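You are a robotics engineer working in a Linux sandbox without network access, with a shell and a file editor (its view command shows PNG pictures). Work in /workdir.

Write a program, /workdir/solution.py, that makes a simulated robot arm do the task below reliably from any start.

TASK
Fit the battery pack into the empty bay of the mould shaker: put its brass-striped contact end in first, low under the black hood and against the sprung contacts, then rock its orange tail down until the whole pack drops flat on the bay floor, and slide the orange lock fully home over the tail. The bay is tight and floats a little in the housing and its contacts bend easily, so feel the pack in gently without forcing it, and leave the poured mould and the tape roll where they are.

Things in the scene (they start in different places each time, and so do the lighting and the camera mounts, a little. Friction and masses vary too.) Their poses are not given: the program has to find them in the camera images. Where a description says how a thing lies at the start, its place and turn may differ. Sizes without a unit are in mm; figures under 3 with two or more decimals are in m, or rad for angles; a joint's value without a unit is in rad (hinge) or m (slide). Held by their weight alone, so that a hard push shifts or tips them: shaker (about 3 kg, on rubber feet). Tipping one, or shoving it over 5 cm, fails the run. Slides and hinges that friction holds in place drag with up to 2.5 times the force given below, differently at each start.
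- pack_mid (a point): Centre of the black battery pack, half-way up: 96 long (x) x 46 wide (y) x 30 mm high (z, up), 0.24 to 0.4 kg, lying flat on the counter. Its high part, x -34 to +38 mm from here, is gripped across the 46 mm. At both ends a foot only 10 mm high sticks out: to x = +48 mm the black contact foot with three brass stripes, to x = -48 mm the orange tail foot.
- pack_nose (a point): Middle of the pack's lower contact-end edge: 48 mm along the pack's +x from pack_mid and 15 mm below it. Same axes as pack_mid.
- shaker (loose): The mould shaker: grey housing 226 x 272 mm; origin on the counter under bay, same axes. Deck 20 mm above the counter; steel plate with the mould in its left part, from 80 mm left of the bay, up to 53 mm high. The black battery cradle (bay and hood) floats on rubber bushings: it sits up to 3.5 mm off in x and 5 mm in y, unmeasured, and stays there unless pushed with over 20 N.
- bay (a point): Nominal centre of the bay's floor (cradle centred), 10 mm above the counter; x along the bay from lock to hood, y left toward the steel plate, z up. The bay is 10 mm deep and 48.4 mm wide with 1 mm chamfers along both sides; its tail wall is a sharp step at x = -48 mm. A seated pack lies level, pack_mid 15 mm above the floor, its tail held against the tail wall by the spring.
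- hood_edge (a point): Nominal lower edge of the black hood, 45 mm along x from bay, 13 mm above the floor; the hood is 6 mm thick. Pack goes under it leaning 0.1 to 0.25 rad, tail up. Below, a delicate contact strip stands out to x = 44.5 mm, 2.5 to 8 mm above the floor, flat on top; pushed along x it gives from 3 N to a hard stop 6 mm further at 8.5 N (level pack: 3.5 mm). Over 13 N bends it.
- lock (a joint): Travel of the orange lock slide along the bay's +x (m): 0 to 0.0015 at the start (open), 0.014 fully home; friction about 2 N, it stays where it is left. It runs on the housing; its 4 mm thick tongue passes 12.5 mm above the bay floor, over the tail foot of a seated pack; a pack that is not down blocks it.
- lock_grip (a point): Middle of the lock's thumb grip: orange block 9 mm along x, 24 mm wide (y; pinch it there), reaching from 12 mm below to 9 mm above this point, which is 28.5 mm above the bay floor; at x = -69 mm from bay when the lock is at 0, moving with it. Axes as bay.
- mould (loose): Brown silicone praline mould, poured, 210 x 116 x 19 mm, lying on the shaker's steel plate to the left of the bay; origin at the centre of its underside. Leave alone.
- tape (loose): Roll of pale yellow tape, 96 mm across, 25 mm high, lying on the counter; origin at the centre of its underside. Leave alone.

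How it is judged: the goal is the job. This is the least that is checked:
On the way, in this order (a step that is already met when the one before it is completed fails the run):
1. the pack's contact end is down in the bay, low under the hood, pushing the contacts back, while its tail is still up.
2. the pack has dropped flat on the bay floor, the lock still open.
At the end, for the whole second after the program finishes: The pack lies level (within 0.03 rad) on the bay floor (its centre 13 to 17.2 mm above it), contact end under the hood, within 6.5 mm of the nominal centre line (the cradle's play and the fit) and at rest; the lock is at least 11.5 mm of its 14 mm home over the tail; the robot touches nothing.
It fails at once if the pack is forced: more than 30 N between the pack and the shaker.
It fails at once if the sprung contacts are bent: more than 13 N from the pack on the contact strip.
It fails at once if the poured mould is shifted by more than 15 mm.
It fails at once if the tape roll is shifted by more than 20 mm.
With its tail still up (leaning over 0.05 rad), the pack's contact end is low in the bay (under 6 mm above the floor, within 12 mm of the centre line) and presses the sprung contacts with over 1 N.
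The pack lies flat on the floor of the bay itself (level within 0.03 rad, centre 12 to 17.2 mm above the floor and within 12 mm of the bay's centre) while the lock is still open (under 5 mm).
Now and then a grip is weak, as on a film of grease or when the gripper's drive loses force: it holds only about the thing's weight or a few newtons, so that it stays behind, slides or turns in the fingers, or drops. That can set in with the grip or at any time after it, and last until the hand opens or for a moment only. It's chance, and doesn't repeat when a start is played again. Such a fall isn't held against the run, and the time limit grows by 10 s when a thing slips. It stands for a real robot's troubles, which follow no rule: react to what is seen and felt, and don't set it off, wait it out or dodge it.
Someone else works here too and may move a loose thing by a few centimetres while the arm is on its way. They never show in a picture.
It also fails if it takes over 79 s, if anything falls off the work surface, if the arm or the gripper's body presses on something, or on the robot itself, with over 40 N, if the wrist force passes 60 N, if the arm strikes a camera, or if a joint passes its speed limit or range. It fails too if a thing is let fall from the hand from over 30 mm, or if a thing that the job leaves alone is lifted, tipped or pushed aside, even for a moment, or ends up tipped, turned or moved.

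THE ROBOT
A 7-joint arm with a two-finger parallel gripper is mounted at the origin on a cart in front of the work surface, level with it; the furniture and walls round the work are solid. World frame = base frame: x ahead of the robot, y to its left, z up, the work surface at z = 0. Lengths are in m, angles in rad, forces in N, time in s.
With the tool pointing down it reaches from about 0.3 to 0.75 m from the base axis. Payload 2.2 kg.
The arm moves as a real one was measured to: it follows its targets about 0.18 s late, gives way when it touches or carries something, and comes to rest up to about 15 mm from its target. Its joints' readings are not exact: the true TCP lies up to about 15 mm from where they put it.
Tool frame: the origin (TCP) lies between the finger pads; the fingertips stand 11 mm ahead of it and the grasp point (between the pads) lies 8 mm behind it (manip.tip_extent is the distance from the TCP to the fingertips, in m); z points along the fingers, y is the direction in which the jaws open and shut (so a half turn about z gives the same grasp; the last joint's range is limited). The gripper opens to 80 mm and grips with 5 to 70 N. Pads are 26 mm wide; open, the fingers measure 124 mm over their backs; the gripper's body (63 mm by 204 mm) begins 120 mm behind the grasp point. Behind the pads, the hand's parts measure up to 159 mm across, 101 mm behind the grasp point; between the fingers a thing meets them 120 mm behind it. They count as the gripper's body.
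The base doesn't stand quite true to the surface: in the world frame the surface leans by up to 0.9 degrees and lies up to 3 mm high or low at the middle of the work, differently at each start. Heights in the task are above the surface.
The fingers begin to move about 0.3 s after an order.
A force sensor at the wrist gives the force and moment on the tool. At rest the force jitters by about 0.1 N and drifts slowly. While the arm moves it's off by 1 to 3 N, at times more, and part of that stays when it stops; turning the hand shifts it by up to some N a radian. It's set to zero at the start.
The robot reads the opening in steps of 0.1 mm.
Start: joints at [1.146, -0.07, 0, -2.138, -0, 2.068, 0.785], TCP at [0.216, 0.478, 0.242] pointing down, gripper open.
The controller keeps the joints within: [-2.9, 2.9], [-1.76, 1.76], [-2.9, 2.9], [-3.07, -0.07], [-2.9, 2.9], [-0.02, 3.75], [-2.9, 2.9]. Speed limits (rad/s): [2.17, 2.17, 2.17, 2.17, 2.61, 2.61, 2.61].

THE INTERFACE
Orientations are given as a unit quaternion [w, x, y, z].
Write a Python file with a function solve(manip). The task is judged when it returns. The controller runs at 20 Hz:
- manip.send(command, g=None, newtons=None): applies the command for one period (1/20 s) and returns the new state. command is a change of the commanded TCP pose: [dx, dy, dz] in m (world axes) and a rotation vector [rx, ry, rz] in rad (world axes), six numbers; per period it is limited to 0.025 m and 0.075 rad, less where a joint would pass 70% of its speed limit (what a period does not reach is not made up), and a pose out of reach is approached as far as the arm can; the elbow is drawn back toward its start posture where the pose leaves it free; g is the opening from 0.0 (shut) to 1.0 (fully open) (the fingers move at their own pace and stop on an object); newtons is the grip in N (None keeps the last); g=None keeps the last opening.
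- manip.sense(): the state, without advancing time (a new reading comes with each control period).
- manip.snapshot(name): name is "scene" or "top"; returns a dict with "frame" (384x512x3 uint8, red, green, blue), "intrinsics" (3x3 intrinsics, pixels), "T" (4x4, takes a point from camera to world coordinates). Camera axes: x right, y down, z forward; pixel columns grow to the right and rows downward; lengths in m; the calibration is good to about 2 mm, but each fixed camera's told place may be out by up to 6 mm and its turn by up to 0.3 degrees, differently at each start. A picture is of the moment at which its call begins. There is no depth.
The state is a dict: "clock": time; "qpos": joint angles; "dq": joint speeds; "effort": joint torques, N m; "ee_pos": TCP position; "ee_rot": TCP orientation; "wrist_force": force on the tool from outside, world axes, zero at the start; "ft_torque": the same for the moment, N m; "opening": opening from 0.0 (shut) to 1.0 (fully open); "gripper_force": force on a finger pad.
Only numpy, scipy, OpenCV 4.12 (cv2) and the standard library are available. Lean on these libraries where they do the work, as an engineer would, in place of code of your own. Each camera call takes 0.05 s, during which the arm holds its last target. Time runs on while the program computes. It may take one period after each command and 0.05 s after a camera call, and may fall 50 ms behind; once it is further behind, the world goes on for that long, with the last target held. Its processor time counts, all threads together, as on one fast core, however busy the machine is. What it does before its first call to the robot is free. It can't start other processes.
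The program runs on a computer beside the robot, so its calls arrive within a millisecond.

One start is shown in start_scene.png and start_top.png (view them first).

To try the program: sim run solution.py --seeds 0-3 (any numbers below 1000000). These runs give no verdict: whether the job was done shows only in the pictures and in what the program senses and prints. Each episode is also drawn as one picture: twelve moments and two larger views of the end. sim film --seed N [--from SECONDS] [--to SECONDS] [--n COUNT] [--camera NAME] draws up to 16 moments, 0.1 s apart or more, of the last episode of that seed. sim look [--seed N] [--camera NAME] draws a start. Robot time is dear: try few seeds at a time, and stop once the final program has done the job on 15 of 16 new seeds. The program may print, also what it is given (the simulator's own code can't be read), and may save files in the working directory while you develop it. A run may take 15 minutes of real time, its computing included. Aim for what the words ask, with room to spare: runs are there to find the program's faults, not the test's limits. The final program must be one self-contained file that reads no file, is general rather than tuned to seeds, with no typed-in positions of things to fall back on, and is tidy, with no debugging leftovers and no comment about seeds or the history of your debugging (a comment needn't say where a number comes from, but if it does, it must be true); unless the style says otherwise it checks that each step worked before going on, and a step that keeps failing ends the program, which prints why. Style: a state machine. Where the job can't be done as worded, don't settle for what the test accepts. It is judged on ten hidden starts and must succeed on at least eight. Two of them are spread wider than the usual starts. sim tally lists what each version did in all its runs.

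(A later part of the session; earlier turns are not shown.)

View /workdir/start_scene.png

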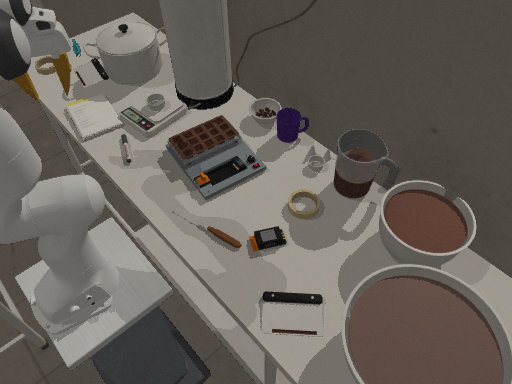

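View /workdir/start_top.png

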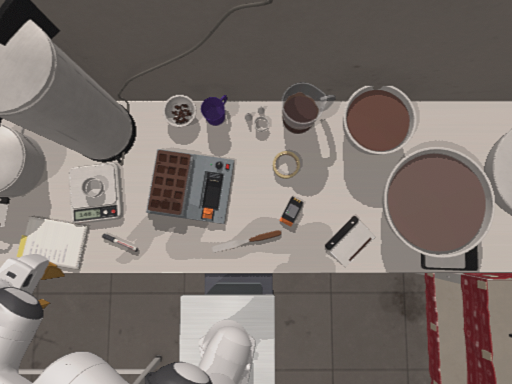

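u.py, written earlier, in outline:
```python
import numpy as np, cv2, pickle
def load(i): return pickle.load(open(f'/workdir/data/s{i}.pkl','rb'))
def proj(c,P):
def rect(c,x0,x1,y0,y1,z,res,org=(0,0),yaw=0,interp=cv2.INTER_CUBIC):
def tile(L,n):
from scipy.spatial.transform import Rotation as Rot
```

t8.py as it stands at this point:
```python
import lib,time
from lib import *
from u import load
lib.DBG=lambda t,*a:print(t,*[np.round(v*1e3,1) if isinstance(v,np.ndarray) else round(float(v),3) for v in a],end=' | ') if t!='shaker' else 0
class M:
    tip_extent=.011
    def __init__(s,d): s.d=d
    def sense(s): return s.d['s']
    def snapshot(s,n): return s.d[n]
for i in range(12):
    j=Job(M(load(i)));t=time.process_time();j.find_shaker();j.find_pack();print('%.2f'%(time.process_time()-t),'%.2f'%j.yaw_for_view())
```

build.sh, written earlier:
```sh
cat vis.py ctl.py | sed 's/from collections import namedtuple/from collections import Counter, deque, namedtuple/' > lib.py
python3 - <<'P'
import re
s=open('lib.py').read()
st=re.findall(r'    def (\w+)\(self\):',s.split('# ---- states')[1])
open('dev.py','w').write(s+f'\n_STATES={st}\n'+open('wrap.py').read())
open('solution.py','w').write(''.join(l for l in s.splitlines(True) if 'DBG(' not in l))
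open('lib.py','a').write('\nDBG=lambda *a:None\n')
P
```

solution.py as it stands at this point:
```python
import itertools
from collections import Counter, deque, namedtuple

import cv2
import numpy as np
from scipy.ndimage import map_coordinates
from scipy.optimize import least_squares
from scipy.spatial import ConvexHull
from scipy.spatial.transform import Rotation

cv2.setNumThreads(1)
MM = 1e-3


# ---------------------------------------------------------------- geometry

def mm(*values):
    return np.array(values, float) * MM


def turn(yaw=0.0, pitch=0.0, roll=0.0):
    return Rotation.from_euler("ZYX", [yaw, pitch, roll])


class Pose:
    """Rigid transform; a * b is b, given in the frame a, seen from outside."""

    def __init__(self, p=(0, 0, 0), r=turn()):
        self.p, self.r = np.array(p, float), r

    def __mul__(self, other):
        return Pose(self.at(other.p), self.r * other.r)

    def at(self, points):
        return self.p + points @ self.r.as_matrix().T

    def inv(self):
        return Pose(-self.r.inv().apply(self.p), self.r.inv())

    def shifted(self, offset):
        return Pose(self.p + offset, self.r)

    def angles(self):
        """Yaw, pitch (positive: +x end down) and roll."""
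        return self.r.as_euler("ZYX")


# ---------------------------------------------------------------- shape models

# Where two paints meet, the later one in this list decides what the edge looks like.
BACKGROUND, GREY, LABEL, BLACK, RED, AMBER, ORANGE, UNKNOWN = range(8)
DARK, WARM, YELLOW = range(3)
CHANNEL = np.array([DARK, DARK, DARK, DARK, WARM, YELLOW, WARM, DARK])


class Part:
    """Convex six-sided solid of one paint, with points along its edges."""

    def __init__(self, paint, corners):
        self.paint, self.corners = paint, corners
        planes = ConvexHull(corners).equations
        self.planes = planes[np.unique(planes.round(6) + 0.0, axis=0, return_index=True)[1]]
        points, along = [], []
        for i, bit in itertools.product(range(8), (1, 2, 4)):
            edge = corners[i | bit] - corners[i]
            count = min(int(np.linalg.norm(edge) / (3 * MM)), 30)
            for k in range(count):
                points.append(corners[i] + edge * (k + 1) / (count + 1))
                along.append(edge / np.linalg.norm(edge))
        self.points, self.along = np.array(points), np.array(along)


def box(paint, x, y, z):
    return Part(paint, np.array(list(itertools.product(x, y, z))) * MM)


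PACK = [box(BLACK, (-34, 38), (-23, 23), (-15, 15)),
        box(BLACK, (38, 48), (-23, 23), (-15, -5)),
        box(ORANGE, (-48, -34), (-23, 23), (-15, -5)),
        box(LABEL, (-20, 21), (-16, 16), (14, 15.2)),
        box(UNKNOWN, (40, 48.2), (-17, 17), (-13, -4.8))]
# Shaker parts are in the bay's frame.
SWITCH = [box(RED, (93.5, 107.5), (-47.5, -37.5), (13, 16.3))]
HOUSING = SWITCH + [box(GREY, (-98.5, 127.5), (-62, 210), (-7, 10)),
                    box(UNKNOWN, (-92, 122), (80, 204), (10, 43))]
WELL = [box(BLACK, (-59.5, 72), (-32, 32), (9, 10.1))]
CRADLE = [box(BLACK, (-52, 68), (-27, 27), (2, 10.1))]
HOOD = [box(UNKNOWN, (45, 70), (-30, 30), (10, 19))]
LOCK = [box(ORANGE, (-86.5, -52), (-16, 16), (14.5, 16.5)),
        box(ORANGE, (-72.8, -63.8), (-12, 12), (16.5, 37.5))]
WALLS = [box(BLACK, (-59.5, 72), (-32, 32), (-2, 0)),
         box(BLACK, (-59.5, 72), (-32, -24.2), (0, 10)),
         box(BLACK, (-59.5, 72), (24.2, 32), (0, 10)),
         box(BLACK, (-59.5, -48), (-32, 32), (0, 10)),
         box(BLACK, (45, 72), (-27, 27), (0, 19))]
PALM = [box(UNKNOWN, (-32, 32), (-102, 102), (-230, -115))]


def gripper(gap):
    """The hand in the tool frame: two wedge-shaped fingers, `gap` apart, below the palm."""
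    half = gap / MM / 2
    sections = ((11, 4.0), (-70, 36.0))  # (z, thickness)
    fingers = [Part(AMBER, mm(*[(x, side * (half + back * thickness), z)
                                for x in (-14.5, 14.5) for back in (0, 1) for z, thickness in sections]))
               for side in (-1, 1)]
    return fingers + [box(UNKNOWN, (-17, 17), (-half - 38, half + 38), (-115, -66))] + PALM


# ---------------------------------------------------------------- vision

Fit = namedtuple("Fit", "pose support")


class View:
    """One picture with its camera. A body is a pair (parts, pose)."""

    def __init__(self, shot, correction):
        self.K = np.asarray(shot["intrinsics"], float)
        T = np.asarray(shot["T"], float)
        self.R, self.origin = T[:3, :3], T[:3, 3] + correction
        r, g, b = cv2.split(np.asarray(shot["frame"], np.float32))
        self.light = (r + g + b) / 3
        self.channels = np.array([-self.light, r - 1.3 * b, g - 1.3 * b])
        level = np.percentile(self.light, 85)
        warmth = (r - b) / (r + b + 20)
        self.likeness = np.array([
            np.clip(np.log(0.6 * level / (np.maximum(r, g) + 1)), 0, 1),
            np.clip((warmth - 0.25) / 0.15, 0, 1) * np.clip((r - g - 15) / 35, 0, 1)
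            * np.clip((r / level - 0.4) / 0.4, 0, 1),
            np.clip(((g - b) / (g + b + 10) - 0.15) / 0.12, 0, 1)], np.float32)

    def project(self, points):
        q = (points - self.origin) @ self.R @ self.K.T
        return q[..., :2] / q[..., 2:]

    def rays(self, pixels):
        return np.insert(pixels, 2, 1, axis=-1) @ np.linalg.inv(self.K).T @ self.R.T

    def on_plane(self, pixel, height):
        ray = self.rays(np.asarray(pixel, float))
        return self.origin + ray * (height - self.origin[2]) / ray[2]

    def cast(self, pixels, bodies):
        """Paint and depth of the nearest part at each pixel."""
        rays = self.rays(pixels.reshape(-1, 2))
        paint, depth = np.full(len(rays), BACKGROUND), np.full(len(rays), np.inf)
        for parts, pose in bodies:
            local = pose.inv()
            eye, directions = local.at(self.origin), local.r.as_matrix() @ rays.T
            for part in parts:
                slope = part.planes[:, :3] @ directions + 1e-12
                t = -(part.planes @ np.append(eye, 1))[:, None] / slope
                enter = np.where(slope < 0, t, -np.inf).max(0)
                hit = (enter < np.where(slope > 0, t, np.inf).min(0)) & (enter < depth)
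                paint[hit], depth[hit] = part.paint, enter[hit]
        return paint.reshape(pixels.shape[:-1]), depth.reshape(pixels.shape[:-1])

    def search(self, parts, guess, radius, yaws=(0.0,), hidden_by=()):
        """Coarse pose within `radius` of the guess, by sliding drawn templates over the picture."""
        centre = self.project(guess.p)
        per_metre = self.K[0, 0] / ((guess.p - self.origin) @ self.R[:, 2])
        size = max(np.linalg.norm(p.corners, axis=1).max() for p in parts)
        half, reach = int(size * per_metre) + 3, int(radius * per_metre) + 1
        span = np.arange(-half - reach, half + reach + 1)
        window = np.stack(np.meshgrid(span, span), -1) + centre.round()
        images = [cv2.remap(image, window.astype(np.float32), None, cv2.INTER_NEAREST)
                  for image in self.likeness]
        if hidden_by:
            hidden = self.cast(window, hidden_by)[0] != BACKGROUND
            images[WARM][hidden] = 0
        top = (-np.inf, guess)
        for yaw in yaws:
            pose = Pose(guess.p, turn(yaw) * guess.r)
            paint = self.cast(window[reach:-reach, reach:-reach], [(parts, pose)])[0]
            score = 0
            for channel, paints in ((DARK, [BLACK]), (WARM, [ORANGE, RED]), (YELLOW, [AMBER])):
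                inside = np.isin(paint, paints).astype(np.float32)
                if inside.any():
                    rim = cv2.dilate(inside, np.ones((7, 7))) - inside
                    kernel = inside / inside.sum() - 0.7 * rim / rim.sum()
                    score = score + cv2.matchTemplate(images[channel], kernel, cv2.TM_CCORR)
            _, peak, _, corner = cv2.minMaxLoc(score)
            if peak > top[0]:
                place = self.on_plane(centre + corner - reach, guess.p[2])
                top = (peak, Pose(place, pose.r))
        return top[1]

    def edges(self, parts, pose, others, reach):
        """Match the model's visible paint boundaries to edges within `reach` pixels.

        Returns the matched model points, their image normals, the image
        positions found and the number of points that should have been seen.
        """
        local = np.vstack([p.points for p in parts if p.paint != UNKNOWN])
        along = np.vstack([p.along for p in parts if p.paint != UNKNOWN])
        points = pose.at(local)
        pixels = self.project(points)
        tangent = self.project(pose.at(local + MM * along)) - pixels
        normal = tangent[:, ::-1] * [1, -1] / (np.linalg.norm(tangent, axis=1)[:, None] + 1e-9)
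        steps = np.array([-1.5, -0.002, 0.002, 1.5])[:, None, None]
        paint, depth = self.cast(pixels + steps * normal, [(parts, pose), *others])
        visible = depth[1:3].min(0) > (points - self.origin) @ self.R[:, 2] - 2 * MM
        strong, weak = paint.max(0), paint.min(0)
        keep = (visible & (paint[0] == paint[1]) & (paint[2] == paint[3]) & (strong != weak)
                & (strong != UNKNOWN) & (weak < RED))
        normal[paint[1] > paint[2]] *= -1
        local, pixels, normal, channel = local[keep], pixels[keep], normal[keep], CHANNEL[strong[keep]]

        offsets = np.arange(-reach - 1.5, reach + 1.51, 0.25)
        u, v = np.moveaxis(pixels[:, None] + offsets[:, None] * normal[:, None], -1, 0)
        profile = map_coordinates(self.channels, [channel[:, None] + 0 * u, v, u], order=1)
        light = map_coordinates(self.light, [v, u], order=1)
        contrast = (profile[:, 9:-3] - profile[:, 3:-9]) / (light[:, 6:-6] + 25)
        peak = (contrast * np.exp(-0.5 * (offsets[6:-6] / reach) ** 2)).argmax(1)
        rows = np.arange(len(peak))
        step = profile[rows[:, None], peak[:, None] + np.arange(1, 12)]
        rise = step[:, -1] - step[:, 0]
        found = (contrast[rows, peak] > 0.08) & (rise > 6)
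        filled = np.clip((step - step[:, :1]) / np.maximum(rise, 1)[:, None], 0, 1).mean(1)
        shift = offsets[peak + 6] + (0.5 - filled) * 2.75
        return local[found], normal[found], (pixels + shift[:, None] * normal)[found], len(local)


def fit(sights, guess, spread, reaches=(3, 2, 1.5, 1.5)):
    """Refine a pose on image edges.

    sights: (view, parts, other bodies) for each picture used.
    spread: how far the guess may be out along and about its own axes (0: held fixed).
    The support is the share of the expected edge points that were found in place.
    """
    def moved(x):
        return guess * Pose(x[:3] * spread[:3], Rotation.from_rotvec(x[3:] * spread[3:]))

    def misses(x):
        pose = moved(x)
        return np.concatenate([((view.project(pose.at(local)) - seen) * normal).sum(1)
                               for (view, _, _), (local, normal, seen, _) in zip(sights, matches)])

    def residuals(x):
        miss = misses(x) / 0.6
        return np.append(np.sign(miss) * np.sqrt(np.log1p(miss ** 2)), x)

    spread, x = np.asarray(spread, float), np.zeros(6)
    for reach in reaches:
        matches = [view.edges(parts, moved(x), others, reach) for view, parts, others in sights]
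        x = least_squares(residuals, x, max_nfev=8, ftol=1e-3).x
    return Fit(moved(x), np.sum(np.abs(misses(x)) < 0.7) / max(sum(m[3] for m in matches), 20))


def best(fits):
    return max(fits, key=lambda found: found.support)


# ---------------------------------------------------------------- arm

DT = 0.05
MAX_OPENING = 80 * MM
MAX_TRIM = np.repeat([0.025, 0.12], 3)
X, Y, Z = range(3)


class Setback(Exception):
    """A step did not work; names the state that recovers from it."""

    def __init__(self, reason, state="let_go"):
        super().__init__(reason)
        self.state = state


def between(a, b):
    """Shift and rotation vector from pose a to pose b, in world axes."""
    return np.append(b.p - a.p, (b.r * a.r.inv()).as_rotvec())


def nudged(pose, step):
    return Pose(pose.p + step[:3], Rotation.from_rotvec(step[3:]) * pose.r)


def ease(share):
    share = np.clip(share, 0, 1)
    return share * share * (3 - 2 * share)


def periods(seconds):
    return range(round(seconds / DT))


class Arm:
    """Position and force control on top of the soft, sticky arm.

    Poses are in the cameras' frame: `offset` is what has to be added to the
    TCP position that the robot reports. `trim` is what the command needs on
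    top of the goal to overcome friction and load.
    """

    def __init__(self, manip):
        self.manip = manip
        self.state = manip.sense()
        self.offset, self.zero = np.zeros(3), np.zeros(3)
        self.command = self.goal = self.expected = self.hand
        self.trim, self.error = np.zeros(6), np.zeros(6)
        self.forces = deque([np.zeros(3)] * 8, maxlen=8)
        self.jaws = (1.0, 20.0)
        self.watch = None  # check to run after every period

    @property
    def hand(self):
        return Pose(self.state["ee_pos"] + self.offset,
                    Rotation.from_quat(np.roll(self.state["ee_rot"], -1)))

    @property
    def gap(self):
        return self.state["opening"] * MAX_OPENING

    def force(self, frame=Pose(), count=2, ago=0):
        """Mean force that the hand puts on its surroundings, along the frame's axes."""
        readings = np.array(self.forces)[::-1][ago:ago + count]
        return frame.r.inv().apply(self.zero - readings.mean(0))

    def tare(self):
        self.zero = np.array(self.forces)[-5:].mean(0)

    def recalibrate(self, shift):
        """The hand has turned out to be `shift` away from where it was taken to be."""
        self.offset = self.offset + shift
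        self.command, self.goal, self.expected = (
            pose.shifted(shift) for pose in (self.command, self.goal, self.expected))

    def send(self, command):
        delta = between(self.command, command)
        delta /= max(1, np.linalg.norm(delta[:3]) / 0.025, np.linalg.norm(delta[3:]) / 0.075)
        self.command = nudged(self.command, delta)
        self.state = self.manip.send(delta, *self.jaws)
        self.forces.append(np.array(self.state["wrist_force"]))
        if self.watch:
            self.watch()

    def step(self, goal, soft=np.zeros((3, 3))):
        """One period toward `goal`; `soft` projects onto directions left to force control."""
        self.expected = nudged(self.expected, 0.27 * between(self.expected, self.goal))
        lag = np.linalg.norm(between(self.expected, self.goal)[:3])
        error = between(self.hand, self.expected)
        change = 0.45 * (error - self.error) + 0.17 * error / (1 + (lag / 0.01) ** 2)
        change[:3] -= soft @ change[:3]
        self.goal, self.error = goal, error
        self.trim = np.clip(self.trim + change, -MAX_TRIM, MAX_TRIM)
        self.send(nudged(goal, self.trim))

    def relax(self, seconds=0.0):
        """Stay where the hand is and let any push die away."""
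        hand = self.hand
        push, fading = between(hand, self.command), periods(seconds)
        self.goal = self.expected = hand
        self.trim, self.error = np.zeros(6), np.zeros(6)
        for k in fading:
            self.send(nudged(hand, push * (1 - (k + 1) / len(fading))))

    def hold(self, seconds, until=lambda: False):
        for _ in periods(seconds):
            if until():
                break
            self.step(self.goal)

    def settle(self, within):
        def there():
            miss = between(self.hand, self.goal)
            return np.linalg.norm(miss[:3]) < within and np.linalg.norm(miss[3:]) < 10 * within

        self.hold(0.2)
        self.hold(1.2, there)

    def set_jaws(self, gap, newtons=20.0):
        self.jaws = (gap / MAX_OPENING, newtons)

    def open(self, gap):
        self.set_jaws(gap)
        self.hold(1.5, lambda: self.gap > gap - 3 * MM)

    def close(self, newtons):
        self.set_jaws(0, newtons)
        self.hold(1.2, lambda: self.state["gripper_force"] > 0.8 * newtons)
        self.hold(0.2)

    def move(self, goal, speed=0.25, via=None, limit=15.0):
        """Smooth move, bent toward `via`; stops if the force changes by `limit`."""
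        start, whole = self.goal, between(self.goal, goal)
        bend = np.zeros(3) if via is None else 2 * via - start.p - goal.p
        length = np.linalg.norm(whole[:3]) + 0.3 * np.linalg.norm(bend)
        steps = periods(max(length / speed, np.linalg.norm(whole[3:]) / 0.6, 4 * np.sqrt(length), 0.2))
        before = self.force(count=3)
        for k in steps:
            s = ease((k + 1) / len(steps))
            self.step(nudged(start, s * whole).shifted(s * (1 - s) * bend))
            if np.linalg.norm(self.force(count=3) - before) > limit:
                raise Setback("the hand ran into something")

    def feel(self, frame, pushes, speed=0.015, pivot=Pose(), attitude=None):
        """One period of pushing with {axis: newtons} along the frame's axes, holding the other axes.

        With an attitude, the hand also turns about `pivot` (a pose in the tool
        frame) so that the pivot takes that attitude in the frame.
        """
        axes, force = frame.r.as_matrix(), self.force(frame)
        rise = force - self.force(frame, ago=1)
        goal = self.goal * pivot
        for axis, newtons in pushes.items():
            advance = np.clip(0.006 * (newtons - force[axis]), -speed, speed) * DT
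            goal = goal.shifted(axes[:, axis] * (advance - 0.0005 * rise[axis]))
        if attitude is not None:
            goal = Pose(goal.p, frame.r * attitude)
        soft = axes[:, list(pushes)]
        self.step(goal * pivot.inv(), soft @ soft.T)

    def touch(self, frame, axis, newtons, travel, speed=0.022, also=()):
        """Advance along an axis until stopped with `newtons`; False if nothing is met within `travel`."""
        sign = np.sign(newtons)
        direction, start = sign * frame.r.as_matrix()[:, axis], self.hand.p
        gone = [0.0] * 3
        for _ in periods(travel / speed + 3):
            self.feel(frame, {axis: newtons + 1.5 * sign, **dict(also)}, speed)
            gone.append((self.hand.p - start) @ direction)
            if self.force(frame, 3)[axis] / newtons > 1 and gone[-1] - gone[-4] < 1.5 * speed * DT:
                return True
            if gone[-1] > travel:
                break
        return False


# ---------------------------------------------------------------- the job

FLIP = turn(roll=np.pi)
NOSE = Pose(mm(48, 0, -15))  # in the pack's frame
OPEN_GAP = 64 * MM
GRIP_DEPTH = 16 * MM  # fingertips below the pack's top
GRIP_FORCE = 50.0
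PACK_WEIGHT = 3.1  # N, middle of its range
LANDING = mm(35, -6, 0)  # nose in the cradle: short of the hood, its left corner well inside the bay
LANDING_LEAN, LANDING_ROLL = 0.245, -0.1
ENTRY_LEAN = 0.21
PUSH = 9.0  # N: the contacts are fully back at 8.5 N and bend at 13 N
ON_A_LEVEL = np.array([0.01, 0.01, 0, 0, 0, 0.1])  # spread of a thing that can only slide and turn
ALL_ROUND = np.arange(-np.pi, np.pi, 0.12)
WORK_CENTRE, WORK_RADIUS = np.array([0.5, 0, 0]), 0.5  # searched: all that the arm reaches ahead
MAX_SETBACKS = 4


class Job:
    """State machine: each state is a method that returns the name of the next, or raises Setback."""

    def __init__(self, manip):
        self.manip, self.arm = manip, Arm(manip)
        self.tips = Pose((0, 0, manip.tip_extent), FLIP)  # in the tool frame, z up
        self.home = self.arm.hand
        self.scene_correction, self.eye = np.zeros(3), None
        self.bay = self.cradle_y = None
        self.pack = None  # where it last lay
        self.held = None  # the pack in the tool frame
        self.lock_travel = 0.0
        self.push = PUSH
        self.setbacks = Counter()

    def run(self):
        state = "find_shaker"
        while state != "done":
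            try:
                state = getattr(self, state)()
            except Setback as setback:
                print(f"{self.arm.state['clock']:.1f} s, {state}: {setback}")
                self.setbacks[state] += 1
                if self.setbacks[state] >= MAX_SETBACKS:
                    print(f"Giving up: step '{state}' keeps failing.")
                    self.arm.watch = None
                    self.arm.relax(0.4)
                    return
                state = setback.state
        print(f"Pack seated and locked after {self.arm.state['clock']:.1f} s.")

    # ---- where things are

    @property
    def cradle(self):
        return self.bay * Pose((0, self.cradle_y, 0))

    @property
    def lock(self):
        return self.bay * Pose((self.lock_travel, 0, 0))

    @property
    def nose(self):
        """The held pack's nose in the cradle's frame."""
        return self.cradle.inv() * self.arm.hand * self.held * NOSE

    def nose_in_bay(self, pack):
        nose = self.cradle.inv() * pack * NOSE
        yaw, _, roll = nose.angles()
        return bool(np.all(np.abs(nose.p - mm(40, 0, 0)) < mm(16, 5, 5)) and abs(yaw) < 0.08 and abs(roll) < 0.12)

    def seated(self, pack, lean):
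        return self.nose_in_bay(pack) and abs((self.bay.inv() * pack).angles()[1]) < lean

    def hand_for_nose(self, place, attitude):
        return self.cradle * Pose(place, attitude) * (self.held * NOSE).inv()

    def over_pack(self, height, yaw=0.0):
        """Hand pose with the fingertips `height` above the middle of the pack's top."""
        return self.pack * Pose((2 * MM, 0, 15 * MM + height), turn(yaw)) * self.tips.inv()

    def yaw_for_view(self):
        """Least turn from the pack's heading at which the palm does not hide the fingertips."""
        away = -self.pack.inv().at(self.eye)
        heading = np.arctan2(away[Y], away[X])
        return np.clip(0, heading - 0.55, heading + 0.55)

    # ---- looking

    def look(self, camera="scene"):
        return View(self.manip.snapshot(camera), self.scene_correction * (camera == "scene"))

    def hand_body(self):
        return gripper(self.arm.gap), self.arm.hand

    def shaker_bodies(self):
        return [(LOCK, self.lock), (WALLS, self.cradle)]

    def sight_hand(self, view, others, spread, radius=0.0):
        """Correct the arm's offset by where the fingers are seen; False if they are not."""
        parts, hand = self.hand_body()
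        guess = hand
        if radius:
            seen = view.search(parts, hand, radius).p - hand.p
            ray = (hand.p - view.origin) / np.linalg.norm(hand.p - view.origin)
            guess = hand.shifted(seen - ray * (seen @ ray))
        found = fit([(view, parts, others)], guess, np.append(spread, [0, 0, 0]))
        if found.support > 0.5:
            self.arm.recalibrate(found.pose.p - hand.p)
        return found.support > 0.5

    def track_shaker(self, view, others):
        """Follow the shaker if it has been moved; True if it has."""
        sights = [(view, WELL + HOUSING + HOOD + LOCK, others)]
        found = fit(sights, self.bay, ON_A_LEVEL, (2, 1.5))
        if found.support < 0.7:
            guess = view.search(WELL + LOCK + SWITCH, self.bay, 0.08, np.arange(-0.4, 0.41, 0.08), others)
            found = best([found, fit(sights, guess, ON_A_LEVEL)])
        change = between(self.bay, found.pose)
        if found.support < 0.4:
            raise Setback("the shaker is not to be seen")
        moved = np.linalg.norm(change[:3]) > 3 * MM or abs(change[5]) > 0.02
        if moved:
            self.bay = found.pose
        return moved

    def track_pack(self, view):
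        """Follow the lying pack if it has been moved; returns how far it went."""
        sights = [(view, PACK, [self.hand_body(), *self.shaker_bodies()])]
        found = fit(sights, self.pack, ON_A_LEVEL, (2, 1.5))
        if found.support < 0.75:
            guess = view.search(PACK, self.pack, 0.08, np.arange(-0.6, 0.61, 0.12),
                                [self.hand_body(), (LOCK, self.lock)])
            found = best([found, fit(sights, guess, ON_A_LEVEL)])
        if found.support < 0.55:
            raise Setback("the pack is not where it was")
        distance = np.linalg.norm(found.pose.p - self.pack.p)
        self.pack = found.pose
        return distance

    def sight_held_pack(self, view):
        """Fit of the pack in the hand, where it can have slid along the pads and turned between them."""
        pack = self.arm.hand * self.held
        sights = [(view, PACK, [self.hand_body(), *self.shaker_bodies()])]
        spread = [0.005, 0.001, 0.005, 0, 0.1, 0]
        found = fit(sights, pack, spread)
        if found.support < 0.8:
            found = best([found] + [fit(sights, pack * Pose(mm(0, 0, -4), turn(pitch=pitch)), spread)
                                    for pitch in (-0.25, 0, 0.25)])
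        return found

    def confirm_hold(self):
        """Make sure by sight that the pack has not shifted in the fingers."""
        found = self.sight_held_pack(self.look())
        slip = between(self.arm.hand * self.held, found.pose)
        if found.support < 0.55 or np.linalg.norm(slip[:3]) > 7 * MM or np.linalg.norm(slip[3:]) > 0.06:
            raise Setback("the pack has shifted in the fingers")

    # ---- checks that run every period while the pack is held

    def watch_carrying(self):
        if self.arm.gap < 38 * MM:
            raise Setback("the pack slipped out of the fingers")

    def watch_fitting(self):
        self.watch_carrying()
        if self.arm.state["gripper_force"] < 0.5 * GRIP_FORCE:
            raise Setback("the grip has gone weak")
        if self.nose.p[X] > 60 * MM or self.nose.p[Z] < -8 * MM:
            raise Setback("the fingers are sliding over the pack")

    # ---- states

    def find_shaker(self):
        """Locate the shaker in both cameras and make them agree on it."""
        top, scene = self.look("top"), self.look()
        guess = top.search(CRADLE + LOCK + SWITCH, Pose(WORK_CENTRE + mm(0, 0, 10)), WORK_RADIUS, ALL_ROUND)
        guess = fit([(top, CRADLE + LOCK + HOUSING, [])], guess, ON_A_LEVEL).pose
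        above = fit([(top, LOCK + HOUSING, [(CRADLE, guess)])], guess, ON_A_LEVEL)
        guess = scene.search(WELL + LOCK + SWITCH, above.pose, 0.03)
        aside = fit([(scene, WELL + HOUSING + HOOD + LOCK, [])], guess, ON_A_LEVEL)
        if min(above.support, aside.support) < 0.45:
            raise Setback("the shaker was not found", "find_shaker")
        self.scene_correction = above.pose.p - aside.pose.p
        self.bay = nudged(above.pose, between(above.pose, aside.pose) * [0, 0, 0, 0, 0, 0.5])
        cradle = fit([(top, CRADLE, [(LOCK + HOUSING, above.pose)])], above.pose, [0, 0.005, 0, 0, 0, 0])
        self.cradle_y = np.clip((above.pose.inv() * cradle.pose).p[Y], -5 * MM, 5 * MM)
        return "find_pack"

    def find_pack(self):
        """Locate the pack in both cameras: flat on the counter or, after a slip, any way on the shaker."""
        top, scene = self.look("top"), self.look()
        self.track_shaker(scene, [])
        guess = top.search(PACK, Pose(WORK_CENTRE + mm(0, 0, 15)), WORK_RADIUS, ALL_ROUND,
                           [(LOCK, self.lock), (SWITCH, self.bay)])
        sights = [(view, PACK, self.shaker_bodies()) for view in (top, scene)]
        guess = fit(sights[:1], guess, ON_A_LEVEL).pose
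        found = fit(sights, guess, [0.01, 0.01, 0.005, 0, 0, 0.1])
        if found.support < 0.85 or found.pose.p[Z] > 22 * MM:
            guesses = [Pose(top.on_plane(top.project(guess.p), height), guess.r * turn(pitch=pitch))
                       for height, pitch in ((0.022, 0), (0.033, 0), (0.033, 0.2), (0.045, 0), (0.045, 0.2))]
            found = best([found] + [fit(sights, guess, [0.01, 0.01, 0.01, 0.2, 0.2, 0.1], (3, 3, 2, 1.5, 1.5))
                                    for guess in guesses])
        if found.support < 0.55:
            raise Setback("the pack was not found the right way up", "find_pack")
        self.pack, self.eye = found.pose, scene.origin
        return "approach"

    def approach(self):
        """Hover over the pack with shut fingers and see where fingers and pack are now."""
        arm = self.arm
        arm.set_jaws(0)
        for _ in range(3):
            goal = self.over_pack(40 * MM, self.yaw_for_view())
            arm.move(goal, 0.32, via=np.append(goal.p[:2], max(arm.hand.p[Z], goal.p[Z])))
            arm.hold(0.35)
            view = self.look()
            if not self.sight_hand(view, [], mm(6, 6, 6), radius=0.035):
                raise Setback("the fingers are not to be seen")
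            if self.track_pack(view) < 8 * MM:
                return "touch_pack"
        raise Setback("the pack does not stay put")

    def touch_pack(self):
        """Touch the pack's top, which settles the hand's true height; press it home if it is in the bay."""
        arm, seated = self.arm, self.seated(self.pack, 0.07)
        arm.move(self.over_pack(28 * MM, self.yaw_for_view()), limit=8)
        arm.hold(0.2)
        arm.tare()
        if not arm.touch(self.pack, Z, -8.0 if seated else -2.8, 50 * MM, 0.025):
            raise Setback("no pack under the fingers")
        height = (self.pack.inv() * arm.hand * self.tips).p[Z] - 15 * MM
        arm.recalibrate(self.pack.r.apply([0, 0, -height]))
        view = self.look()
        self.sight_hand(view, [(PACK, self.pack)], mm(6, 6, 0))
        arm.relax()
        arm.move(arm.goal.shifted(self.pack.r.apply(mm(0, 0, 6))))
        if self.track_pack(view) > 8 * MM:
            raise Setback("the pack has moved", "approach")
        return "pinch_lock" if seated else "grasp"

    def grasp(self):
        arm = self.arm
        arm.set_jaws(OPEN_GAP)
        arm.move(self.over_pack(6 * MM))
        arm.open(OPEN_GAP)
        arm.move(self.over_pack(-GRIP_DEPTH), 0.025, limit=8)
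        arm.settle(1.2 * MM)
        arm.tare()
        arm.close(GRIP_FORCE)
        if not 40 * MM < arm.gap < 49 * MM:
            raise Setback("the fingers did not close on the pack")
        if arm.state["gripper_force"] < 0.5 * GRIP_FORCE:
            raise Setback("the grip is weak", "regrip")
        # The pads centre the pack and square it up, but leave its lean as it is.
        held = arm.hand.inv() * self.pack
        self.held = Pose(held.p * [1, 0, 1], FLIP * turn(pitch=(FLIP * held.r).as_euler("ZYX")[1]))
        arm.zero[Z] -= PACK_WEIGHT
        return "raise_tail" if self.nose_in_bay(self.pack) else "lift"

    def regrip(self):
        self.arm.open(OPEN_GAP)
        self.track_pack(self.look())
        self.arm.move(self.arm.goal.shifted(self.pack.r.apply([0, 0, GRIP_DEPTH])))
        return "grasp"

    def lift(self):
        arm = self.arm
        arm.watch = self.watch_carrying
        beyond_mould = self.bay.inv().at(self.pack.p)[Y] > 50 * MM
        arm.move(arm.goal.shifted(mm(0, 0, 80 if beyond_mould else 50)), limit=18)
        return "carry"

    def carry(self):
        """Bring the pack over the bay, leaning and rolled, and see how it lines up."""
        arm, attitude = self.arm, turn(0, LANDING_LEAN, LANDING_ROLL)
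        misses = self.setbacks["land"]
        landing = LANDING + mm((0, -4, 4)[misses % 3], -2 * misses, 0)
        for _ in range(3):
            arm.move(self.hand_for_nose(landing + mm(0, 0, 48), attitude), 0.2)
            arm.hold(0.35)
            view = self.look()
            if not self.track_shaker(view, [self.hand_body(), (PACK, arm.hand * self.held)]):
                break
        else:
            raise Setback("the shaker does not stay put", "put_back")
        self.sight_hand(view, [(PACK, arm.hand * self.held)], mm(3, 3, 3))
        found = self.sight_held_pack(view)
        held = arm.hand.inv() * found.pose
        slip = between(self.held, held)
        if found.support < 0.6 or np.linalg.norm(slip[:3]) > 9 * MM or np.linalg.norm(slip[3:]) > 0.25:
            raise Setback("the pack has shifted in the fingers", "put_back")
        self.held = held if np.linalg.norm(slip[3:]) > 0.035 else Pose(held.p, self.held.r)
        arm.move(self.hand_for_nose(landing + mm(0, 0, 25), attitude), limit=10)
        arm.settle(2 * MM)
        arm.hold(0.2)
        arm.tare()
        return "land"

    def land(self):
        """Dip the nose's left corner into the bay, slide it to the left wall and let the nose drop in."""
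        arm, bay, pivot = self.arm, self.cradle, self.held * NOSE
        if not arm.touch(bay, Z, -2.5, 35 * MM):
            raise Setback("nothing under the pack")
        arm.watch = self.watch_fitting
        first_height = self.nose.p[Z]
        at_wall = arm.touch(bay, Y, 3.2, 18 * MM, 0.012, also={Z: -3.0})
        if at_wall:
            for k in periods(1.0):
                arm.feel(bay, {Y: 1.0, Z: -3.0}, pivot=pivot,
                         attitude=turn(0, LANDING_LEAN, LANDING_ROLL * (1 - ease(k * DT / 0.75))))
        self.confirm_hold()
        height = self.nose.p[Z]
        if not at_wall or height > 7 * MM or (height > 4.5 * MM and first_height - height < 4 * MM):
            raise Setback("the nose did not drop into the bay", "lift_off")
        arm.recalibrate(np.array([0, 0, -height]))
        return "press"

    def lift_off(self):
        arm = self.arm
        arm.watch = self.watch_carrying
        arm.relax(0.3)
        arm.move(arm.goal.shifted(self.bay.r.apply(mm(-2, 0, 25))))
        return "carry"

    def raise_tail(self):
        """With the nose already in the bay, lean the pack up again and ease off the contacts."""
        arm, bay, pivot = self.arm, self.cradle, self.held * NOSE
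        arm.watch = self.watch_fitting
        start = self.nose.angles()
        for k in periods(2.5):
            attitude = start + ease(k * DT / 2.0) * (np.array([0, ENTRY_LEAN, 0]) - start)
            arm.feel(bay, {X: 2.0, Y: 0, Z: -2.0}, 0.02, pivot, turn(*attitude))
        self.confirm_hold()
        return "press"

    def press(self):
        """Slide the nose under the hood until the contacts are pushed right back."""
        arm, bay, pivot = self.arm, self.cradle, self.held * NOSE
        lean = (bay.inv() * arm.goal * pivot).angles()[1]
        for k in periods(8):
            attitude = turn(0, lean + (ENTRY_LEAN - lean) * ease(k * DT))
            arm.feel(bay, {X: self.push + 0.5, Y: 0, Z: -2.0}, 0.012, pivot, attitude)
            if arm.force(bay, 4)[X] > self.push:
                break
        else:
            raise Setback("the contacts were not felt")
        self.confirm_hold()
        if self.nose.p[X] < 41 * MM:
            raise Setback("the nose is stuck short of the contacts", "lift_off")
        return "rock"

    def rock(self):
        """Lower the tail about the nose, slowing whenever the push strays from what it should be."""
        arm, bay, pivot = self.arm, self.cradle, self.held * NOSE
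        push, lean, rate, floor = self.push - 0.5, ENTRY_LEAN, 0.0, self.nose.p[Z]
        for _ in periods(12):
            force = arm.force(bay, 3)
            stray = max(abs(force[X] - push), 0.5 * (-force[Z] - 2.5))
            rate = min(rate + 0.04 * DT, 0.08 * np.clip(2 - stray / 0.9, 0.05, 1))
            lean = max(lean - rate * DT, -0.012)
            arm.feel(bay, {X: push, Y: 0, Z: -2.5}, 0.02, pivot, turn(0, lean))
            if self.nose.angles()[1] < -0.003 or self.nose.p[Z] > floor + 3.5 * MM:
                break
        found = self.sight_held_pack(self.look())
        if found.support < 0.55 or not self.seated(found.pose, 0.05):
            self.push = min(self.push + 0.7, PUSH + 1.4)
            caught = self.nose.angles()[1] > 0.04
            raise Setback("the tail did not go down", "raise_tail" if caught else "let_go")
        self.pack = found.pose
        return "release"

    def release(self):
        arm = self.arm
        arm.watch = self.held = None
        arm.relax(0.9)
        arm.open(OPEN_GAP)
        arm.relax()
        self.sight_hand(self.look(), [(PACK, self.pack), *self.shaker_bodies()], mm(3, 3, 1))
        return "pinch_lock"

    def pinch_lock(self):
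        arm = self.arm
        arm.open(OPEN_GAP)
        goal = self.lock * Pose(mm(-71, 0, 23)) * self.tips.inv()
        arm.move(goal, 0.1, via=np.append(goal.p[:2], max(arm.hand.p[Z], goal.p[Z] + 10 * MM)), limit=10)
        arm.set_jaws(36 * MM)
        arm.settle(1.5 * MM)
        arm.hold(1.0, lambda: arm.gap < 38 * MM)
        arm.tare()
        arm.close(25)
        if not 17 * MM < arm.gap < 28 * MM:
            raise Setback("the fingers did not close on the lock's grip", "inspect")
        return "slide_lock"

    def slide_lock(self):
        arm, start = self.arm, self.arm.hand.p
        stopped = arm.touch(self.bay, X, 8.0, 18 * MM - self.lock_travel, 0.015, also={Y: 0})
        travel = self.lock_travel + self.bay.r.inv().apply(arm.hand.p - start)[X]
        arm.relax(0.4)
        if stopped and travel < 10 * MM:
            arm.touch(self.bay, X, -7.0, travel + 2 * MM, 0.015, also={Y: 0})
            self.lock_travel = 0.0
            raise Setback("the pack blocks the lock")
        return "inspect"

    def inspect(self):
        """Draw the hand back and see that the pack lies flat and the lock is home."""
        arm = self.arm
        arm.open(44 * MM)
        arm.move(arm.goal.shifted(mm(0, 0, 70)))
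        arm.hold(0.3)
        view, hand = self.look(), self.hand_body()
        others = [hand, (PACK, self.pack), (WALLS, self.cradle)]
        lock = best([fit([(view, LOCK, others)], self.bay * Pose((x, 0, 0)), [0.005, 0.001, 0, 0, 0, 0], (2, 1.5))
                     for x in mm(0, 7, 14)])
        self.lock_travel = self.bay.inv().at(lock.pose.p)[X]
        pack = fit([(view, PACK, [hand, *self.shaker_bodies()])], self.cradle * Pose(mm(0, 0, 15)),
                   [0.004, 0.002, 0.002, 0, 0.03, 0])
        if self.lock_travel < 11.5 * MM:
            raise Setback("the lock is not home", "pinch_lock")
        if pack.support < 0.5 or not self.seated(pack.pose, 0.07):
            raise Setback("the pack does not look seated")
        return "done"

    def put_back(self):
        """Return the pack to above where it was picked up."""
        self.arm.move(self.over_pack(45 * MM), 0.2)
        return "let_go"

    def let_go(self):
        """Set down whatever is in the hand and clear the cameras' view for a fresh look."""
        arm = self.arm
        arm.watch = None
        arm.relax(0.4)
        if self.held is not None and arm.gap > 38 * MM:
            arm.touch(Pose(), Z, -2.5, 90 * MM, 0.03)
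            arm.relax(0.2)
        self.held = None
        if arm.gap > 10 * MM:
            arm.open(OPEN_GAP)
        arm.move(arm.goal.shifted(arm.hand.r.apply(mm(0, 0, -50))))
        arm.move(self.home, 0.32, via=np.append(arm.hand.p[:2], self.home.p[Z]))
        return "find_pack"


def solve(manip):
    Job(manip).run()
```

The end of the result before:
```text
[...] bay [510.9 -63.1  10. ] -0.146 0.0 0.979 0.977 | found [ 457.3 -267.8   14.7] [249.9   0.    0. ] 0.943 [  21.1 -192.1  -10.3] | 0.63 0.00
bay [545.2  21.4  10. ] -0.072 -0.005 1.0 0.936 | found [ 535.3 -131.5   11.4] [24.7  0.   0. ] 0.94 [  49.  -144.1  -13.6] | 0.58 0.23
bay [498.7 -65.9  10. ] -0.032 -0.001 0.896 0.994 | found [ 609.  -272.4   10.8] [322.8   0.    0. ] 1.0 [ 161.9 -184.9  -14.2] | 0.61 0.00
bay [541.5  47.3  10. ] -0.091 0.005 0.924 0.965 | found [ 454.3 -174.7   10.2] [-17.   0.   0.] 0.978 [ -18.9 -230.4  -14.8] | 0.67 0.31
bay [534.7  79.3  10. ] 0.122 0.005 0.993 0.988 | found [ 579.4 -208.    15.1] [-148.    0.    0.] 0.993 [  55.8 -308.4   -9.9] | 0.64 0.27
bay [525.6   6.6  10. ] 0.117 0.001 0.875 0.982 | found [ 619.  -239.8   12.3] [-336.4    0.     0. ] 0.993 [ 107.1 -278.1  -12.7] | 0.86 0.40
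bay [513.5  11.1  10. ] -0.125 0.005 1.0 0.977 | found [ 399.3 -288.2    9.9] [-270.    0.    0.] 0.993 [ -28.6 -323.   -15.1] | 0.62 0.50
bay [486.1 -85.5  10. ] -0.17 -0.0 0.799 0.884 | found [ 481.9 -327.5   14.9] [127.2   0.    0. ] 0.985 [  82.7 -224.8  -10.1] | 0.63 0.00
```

```bash
cd /workdir; cat > t9.py <<'E'
exec(open('t8.py').read().split('for i in')[0]);lib.DBG=lambda *a:0
from u import plot
ys=np.arange(-45,45.1,.5);pan=[]
for i in range(12):
    j=Job(M(load(i)));j.find_shaker();v=j.look('top')
    g=np.stack(np.meshgrid(np.arange(-45,36,2.),ys,[10.],indexing='ij'),-1).reshape(-1,3)*MM
    uv=v.project(j.bay.at(g));p=map_coordinates(v.light,uv.T[::-1],order=1).reshape(-1,len(ys)).mean(0)
    lo=np.median(p[70:110]);pan.append((f'{i} {j.cradle_y*1e3:.1f} view {j.bay.inv().at(v.origin)[1]:.2f}',np.c_[p,np.where(abs(ys-j.cradle_y*1e3)<27,lo,p.max())]))
plot(ys,pan,H=130,W=1400)
E
python3 t9.py
```

View /workdir/z.png

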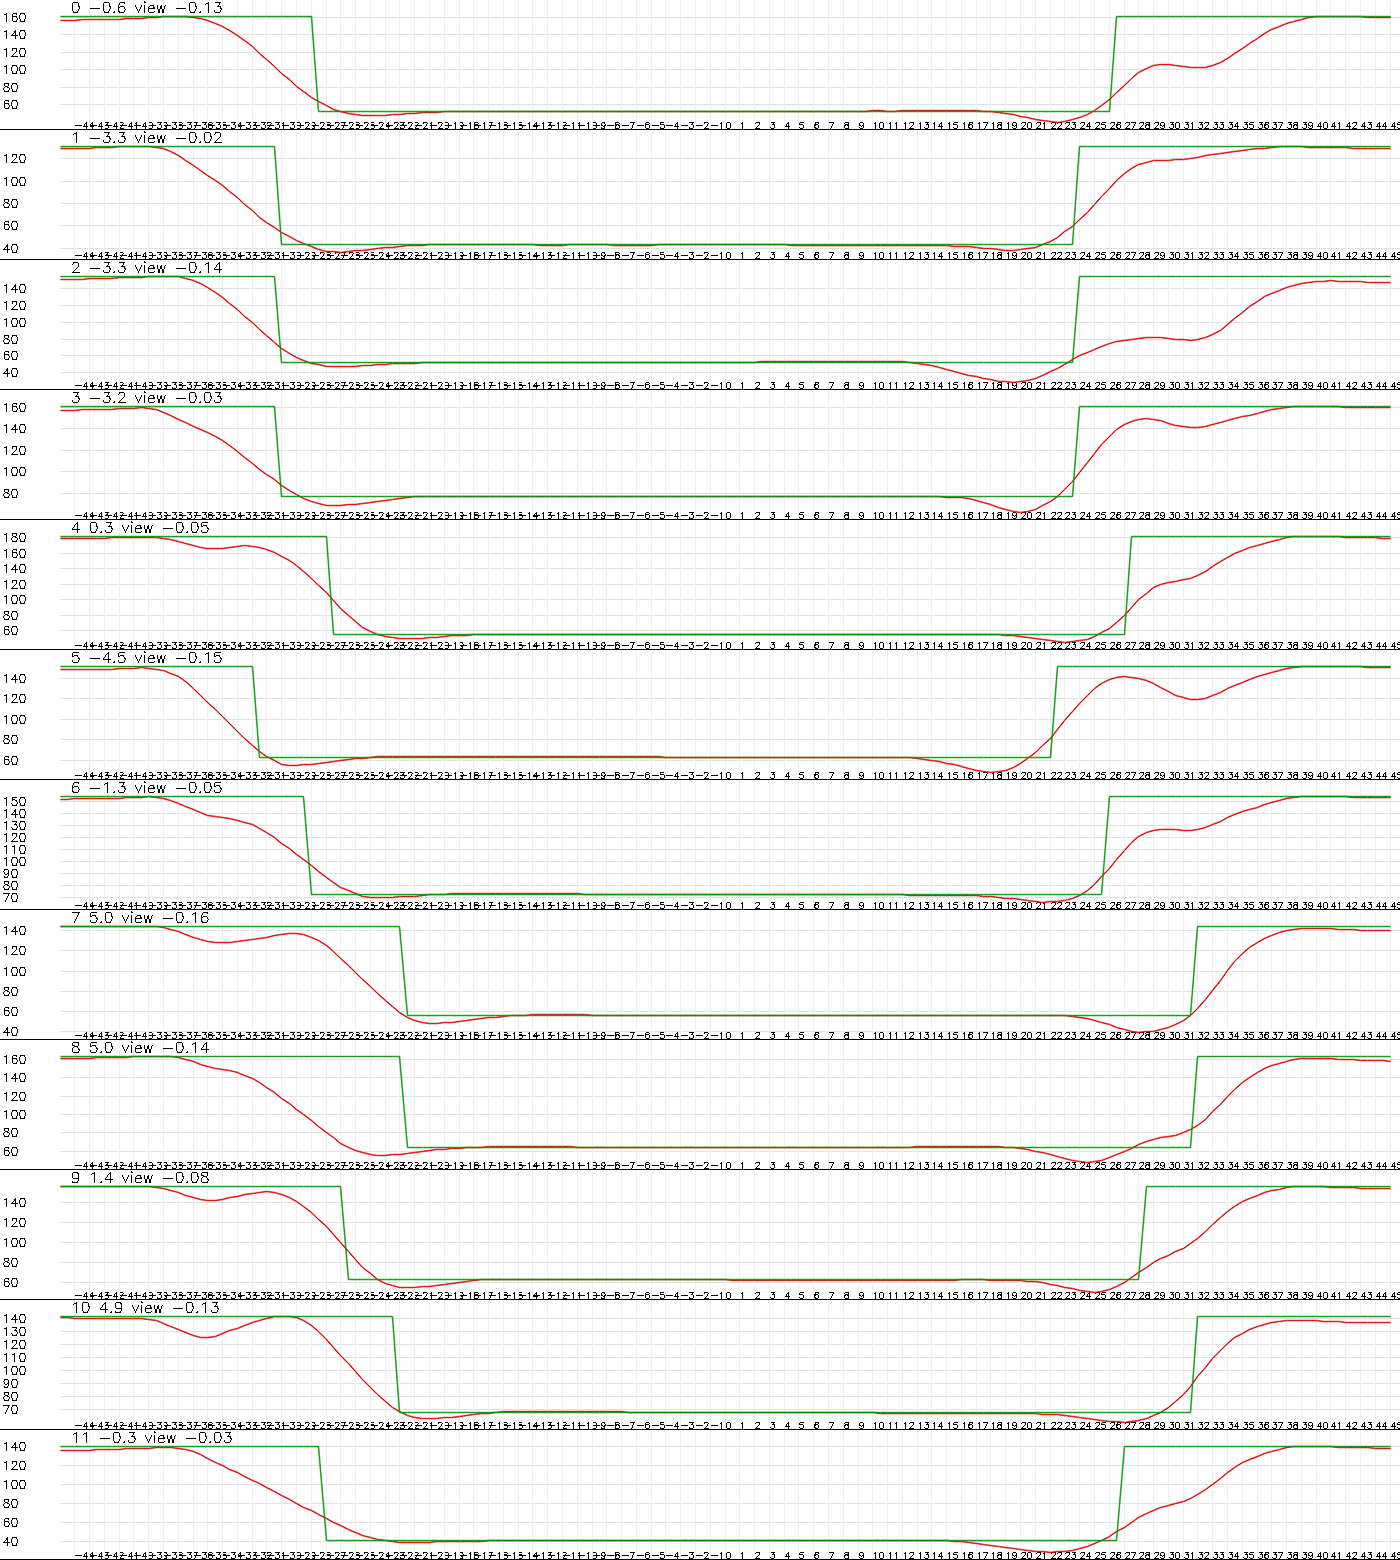

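```bash
cd /workdir; python3 - <<'E'
s=open('ctl.py').read()
a=s.index("        cradle = fit([(top, CRADLE, [(LOCK");b=s.index("        DBG('bay'")
s=s[:a]+"        self.cradle_y = cradle_offset(top, self.bay)\n"+s[b:]
s=s.replace('''    return max(fits, key=lambda found: found.support)
''','''    return max(fits, key=lambda found: found.support)


def cradle_offset(top, bay):
    """Sideways offset of the floating cradle: the darkest band of its width across the well."""
    def brightness(offset):
        band = np.stack(np.meshgrid(np.linspace(-45, 35, 40), np.linspace(-26.5, 26.5, 54), [10]), -1) * MM
        u, v = top.project(bay.at(band.reshape(-1, 3) + [0, offset, 0])).T
        return map_coordinates(top.light, [v, u], order=1).mean()

    return min(np.linspace(-5, 5, 41) * MM, key=brightness)
''')
open('ctl.py','w').write(s)
E
sh build.sh; OMP_NUM_THREADS=1 python3 t8.py | cut -c1-50; sim run dev.py --seeds 2-4
```

```text
bay [493.2  13.1  10. ] -0.179 -0.001 0.963 0.8 | 
bay [516.3 -42.9  10. ] 0.183 -0.004 0.993 0.97 | 
bay [527.  -1.  10.] -0.145 -0.003 0.792 0.938 | f
bay [558.3 -66.1  10. ] 0.047 -0.004 0.965 0.97 | 
bay [510.9 -63.1  10. ] -0.146 0.001 0.979 0.977 |
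bay [545.2  21.4  10. ] -0.072 -0.005 1.0 0.936 | 
bay [498.7 -65.9  10. ] -0.032 -0.001 0.896 0.994 
bay [541.5  47.3  10. ] -0.091 0.005 0.924 0.965 |
bay [534.7  79.3  10. ] 0.122 0.001 0.993 0.988 | 
bay [525.6   6.6  10. ] 0.117 0.002 0.875 0.982 | 
bay [513.5  11.1  10. ] -0.125 0.004 1.0 0.977 | f
bay [486.1 -85.5  10. ] -0.17 0.001 0.799 0.884 | 
seed 2: ran (53.18 s, 0.68 s of it while the program computed)
  peaks (forces smoothed over 0.04 s; joint_speed as a share of its limit): {'wrist_N': 11.94, 'joint_speed': 0.35}; upsets: ['pack was moved 19 mm at 3.2 s']
  printed:
       0.0 bay [527.0, -1.0, 10.0] -0.1445 -0.0025 0.7917 0.9375
       0.0 shaker [0.0, 0.0, 0.0] -0.0004 0.9375
       0.0 found [562.9, -144.6, 11.1] [-300.5, 0.0, 0.0] 0.9823 [103.6, -141.9, -13.9]
       5.0 hand [-1.7, 0.7, -0.1] 0.9388
       5.0 pack [16.7, -9.2, 0.0] 0.0014 0.9778
       6.0 hand [-0.4, 0.2, 0.2] 0.9592
       6.0 pack [0.1, 0.2, 0.0] -0.0025 0.9921
       7.8 touch 0.0083
       7.8 hand [3.3, 2.7, 0.0] 1.0
       7.8 offset [1.3, 3.7, -8.2]
       8.2 pack [0.3, 0.1, 0.0] -0.0003 0.9358
       11.7 inhand [-2.5, -0.2, 9.9] [-0.6, 4.1, -4.7] 0.0433
       12.6 weight [-108.0, 194.9, -982.5]
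       14.5 shaker [-0.0, -0.0, 0.0] -0.0004 0.9363
       14.5 hand [0.2, 2.8, 2.6] 0.9848
       14.5 held [-0.1, -0.1, -2.3] [0.0, 28.9, -0.0] 0.9672
       17.6 first [35.3, -6.9, 4.0] [1.3, 244.4, -103.3]
       19.2 wall [33.5, 0.8, -1.8] [-2.5, 246.7, -102.3]
       20.2 floor [39.1, 0.4, -4.0] [-4.5, 239.6, 2.5]
       20.2 held [1.0, -0.0, 0.6] [0.0, -3.7, -0.0] 0.9792
       25.2 pressed [50.7, 0.4, 0.8] [0.7, 214.5, -0.3]
       25.2 held [0.5, -0.2, -3.1] [-0.0, 0.4, -0.0] 1.0
       29.9 rocked [51.8, 3.4, 1.7] [0.5, -3.7, -1.0]
       29.9 held [0.7, -0.3, -5.7] [-0.0, -55.6, 0.0] 1.0
    29.9 s, rock: the tail did not go down
       35.5 shaker [-0.0, 0.5, 0.0] -0.0008 0.8352
       35.5 found [528.7, -1.3, 20.5] [-146.3, 0.0, 0.0] 1.0 [49.6, 2.4, -4.5]
       39.6 hand [-1.4, -3.1, -2.9] 0.9608
       39.6 pack [0.4, -0.3, 0.0] -0.0081 1.0
       42.2 touch 0.0049
       42.2 hand [2.1, 1.9, 0.0] 1.0
       42.2 offset [2.3, 5.2, -9.4]
       42.5 pack [-0.1, -0.1, 0.0] -0.0085 0.9487
       46.9 lockgap 0.0208
       49.5 lock 1.0 0.0136
       51.8 final 0.013 0.9394 [0.4, -0.9, 14.3] 0.0004 1.0
    Pack seated and locked after 51.8 s.
    LOG aded68
seed 3: ran (39.62 s, 0.27 s of it while the program computed)
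  peaks (forces smoothed over 0.04 s; joint_speed as a share of its limit): {'wrist_N': 11.43, 'joint_speed': 0.34}; upsets: ['pack was moved 25 mm at 2.6 s']
  printed:
       0.0 bay [558.3, -66.1, 10.0] 0.0473 -0.0035 0.9653 0.9702
       0.0 shaker [0.0, 0.0, 0.0] 0.0016 0.9702
       0.0 found [593.8, -190.9, 14.8] [-165.7, 0.0, 0.0] 0.9619 [76.5, -133.0, -10.2]
       4.9 hand [-4.4, 0.6, -2.4] 0.9796
       4.9 pack [-13.4, 21.4, -0.0] 0.0256 0.9612
       6.0 hand [-0.1, -0.2, 0.0] 1.0
       6.0 pack [-0.1, 0.1, 0.0] 0.0051 0.9848
       8.0 touch 0.0018
       8.0 hand [-0.8, -1.7, 0.0] 1.0
       8.0 offset [-5.2, -1.3, -4.2]
       8.3 pack [0.6, -0.0, 0.0] -0.0092 0.9727
       11.2 inhand [-2.8, -0.6, 10.1] [0.5, -0.3, -1.1] 0.0433
       12.1 weight [-668.3, -301.6, -1644.5]
       13.8 shaker [0.2, 0.1, 0.0] 0.002 0.9172
       13.8 hand [-0.5, 2.1, 2.2] 1.0
       13.8 held [-0.4, -0.0, -1.6] [-0.0, 5.7, 0.0] 0.971
       17.4 first [33.0, -6.5, 7.3] [2.5, 245.5, -102.3]
       19.0 wall [34.4, 1.7, 1.8] [-3.0, 244.7, -101.1]
       20.0 floor [37.0, 1.2, -0.4] [-4.6, 240.0, -0.7]
       20.0 held [0.8, 0.0, 0.1] [0.0, 11.3, 0.0] 0.9661
       24.2 pressed [50.7, 1.2, 0.5] [1.9, 208.9, 0.5]
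       24.2 held [-0.4, -0.0, -0.5] [-0.0, -0.7, 0.0] 0.9861
       28.9 rocked [52.0, 3.2, 1.4] [0.3, -5.8, 0.9]
       28.9 held [0.8, -0.2, -3.4] [-0.0, 11.8, -0.0] 1.0
       30.4 hand [0.6, -2.2, -0.2] 0.8667
       33.1 lockgap 0.0212
       35.9 lock 1.0 0.0136
       38.2 final 0.0118 1.0 [1.3, 0.7, 15.7] 0.007 0.9333
    Pack seated and locked after 38.2 s.
    LOG 6bcfbb
seed 4: ran (37.28 s, 0.97 s of it while the program computed)
  peaks (forces smoothed over 0.04 s; joint_speed as a share of its limit): {'wrist_N': 1.18, 'joint_speed': 0.31}
  printed:
       0.0 bay [510.9, -63.1, 10.0] -0.1462 0.0008 0.9793 0.9769
       0.0 shaker [0.0, -0.0, 0.0] 0.0025 0.9769
       0.0 found [457.3, -267.8, 14.7] [250.2, 0.0, 0.0] 0.9431 [21.1, -192.6, -10.3]
       5.1 hand [-0.4, 32.4, 14.3] 0.3269
    5.1 s, approach: the fingers are not to be seen
       10.5 shaker [-0.0, -0.0, 0.0] 0.0024 0.9769
       10.5 found [457.3, -267.8, 14.7] [250.1, 0.0, 0.0] 0.9465 [21.1, -192.6, -10.3]
       15.2 hand [1.7, 40.0, 18.9] 0.25
    15.2 s, approach: the fingers are not to be seen
       20.6 shaker [-0.0, -0.0, 0.0] 0.0024 0.9711
       20.6 found [457.3, -267.8, 14.7] [250.0, 0.0, 0.0] 0.9398 [21.1, -192.6, -10.3]
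       25.3 hand [3.1, 45.1, 22.1] 0.2075
    25.3 s, approach: the fingers are not to be seen
       30.7 shaker [-0.0, 0.0, 0.0] 0.0023 0.9769
       30.7 found [457.3, -267.8, 14.7] [249.9, 0.0, 0.0] 0.9498 [21.1, -192.6, -10.3]
       35.5 hand [3.6, 46.2, 22.9] 0.2453
    35.5 s, approach: the fingers are not to be seen
    Giving up: step 'approach' keeps failing.
    LOG 16e8f9
seed 2 drawn, picture: /workdir/pics/film_17_2.png
seed 3 drawn, picture: /workdir/pics/film_17_3.png
seed 4 drawn, picture: /workdir/pics/film_17_4.png
3 run
```

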